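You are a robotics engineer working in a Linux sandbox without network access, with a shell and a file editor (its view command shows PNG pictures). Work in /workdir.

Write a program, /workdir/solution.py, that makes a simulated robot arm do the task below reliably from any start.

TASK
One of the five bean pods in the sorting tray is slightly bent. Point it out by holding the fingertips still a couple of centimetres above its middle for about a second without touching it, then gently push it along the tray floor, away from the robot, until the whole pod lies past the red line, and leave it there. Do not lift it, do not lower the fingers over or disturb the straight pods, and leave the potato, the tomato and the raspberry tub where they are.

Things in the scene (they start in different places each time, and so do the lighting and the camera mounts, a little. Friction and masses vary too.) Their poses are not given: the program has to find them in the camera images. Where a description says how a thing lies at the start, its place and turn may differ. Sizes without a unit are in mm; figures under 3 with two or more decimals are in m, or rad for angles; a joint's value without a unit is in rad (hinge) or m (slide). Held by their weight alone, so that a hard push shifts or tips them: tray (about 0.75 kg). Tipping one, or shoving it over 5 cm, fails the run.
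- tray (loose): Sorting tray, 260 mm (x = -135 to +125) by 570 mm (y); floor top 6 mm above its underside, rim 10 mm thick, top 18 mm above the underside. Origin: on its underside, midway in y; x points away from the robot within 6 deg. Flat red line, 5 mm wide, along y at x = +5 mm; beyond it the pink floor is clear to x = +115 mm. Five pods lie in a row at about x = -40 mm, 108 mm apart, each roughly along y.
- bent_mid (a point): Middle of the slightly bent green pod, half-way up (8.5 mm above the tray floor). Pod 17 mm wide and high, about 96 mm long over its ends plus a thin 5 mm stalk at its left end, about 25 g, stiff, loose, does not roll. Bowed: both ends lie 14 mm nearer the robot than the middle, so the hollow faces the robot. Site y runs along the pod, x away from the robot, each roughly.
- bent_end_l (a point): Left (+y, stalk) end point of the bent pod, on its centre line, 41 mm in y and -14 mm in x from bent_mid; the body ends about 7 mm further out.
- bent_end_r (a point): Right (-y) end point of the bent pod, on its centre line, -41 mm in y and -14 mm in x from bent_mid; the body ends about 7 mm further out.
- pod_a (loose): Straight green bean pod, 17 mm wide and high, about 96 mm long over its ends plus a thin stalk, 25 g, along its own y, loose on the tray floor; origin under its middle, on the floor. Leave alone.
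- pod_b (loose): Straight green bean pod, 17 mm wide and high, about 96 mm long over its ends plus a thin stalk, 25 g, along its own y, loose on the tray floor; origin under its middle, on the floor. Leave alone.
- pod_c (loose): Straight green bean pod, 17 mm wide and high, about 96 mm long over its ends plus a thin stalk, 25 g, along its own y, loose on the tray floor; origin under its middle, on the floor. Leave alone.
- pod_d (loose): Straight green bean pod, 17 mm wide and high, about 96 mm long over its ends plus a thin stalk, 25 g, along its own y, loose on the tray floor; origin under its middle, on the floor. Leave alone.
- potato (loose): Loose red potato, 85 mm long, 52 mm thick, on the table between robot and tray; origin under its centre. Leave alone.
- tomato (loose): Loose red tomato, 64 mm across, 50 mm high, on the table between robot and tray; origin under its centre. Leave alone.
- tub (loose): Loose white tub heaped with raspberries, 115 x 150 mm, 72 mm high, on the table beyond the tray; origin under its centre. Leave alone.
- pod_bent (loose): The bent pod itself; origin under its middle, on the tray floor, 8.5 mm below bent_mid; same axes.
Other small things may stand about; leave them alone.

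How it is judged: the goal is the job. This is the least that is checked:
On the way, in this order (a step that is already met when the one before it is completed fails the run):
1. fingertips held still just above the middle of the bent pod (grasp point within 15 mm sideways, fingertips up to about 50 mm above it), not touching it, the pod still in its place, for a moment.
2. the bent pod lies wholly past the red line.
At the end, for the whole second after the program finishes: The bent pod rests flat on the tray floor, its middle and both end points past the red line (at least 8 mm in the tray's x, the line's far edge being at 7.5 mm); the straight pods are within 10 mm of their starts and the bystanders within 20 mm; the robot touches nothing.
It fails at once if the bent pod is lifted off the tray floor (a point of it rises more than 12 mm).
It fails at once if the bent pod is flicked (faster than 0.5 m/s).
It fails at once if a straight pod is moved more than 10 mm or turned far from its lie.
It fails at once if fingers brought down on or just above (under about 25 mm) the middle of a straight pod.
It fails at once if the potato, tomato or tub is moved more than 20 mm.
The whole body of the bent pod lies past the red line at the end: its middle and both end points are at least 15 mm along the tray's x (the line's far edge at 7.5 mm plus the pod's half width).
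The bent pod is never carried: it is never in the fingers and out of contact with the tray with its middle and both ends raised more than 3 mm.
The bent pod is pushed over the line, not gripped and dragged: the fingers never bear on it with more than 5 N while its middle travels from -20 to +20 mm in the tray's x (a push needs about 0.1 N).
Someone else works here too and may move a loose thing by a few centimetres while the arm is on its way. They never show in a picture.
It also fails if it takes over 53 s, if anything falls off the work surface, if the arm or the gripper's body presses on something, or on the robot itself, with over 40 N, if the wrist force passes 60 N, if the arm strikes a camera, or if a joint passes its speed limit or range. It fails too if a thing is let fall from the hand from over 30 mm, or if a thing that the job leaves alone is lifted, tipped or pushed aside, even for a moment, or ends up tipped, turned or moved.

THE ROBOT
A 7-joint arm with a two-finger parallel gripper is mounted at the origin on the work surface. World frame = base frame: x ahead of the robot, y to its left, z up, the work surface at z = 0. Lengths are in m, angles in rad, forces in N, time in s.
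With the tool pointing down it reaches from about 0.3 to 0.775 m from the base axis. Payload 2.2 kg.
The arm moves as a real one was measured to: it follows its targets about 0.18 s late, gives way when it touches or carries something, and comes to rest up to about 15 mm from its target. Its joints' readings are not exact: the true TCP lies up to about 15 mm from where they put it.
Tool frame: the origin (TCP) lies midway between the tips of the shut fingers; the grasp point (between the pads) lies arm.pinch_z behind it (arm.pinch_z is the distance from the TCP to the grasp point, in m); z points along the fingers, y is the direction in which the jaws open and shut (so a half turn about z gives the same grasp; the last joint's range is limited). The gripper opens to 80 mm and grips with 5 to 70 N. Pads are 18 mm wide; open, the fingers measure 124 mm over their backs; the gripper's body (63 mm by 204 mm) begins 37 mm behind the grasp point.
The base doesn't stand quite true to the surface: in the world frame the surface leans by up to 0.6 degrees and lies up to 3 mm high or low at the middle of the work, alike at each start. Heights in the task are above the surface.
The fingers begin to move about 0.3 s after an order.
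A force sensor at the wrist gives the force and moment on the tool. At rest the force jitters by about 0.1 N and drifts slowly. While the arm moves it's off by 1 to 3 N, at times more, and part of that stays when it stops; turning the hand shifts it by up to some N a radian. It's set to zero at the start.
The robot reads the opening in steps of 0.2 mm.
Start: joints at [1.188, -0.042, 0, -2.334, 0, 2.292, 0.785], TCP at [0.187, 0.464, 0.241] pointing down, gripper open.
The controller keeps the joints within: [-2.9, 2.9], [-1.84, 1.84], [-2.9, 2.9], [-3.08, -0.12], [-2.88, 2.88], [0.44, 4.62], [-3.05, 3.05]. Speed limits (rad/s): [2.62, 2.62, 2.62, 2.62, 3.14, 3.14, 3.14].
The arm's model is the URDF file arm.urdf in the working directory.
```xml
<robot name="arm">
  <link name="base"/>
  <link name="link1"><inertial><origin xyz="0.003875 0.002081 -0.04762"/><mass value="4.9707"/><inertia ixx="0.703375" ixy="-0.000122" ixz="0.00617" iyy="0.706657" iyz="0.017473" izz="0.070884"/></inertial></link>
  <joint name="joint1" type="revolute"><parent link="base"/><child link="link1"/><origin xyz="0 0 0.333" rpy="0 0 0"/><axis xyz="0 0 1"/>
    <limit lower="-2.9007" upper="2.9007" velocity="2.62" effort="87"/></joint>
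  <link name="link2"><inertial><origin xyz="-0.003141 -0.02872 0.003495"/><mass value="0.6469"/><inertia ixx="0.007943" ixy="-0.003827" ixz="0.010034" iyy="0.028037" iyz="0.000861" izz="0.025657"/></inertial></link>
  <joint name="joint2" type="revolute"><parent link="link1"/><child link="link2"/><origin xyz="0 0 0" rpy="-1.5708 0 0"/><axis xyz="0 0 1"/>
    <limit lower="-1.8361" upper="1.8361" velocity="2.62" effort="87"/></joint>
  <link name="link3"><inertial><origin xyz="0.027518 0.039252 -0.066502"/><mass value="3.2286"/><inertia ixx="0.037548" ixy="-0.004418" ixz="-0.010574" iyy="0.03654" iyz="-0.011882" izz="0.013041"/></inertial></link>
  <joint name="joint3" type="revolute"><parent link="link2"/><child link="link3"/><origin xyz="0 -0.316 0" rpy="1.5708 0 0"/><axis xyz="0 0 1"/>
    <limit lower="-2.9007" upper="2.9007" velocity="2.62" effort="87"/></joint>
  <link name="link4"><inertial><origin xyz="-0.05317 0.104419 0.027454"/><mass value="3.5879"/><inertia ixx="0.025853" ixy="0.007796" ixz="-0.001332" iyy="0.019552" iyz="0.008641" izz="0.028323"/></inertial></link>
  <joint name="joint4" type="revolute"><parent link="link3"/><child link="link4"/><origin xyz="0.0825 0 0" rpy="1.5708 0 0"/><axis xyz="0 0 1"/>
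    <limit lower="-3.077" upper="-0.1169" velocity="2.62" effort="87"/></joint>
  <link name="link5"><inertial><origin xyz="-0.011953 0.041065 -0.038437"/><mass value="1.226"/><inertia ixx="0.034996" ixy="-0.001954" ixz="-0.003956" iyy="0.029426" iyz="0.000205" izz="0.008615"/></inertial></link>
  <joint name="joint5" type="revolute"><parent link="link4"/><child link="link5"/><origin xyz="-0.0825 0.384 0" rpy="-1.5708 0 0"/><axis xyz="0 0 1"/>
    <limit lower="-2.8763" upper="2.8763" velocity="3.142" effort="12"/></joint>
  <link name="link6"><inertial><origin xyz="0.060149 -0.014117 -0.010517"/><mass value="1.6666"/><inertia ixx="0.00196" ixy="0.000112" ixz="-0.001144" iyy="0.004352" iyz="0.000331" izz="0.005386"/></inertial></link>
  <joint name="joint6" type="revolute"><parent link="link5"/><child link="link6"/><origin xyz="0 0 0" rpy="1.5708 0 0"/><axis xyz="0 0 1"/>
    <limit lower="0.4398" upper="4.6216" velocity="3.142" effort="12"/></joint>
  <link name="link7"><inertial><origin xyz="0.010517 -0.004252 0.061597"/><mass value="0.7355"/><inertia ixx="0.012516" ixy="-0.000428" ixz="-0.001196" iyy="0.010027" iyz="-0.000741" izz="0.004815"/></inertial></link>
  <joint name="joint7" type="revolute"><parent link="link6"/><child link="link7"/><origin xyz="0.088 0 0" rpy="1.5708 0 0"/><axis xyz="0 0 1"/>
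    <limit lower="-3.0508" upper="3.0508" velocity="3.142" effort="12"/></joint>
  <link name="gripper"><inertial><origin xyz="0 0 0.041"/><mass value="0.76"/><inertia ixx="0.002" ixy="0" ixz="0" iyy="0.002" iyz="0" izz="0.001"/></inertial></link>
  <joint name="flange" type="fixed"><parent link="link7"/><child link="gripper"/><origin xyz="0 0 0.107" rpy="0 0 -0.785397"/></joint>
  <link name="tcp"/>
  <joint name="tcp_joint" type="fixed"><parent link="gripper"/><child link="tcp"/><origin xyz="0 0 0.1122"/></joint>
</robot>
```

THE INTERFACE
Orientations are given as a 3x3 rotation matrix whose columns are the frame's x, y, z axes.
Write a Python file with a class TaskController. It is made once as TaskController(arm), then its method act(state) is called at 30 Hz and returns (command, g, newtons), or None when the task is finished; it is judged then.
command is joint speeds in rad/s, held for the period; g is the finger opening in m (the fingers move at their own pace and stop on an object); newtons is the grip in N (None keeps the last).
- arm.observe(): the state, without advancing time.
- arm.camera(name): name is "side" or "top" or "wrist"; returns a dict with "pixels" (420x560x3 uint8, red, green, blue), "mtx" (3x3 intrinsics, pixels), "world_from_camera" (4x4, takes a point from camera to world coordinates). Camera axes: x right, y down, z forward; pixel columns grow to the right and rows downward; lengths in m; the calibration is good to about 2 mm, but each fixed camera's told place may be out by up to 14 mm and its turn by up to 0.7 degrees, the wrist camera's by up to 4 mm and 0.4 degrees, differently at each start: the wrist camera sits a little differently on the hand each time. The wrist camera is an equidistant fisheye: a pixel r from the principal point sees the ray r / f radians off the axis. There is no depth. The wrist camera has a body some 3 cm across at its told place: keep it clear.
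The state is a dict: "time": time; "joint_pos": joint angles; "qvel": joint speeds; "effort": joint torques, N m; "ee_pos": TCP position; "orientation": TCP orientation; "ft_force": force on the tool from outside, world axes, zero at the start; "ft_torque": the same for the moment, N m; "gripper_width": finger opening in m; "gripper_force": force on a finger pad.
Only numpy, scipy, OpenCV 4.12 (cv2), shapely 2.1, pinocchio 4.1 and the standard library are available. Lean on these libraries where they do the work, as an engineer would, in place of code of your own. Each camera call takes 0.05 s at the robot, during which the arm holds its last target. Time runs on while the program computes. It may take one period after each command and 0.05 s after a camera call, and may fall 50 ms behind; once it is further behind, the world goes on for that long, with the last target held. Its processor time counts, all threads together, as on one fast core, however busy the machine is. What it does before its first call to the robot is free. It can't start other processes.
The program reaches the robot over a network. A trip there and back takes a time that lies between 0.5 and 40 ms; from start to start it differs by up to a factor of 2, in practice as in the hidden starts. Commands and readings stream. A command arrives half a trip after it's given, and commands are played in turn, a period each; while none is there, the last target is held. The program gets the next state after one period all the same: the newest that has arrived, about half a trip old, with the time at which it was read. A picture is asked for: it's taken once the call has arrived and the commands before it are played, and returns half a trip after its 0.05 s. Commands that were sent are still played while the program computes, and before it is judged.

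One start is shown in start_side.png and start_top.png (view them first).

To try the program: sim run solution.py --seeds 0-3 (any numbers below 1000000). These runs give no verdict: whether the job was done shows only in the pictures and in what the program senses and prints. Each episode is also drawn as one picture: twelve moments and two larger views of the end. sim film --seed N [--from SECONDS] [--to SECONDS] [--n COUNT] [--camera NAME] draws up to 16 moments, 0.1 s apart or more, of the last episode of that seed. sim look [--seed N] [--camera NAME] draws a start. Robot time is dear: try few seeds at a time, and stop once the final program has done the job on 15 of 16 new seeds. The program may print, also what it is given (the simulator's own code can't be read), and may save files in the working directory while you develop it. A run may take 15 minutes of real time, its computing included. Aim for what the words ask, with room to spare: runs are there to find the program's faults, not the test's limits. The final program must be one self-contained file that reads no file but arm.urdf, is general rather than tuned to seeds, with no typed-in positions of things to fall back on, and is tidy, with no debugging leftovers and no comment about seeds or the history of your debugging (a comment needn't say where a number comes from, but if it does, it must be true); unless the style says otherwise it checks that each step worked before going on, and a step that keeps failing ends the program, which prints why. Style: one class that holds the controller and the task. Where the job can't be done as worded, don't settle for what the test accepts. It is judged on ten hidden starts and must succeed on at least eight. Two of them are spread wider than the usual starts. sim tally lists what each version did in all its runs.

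View /workdir/start_side.png

View /workdir/start_top.png

```bash
cd /workdir; ls -la; sim --help; sim run --help; sim look --help; nproc
```

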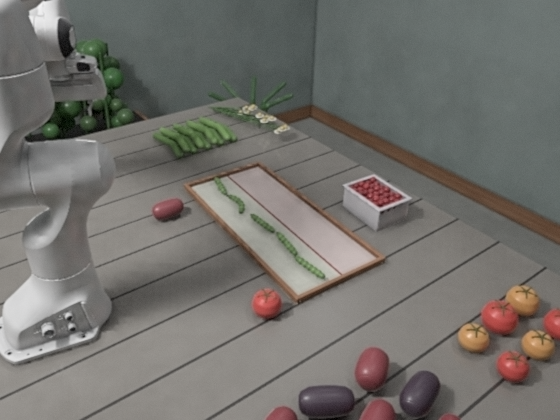

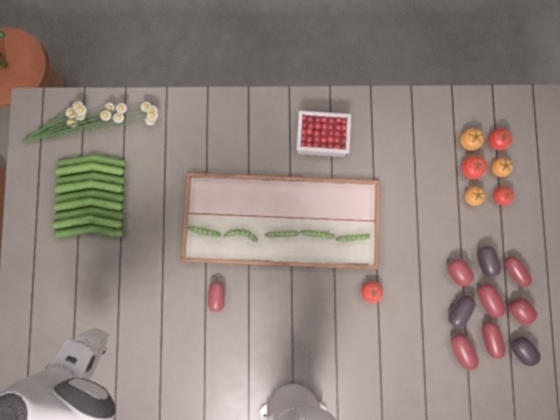

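```text
total 588
drwxr-xr-x  3 agent agent   4096 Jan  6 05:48 .
drwxr-xr-x 23 root  root    4096 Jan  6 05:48 ..
-rw-r--r--  1 agent agent   3568 Jan  1  1970 arm.urdf
drwxr-xr-x  2 agent agent   4096 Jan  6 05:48 pics
-rw-r--r--  1 agent agent 310943 Jan  1  1970 start_side.png
-rw-r--r--  1 agent agent 273964 Jan  1  1970 start_top.png
usage: sim [-h] {run,look,film,tally} ...

positional arguments:
  {run,look,film,tally}

options:
  -h, --help            show this help message and exit
usage: sim run [-h] [--seeds SEEDS] [--film] program

positional arguments:
  program

options:
  -h, --help     show this help message and exit
  --seeds SEEDS
  --film
usage: sim look [-h] [--seed SEED] [--camera CAMERA]

options:
  -h, --help       show this help message and exit
  --seed SEED
  --camera CAMERA
4
```

```bash
cd /workdir; sim look --seed 1 --camera wrist; for s in 1 2 3 4 5 6; do sim look --seed $s --camera top; done; ls pics; sim tally
```

```text
picture: /workdir/pics/look_1.png
picture: /workdir/pics/look_2.png
picture: /workdir/pics/look_3.png
picture: /workdir/pics/look_4.png
picture: /workdir/pics/look_5.png
picture: /workdir/pics/look_6.png
picture: /workdir/pics/look_7.png
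look_1.png
look_2.png
look_3.png
look_4.png
look_5.png
look_6.png
look_7.png
no runs yet
```

```bash
cd /workdir; python3 -c "
import cv2,numpy as np
ims=[cv2.imread(f'pics/look_{i}.png') for i in range(1,8)]
print([i.shape for i in ims])
cv2.imwrite('m.png',np.vstack([np.hstack(ims[1:4]),np.hstack(ims[4:7])]))"
```

View /workdir/m.png

View /workdir/pics/look_1.png

```text
[(420, 560, 3), (420, 560, 3), (420, 560, 3), (420, 560, 3), (420, 560, 3), (420, 560, 3), (420, 560, 3)]
```

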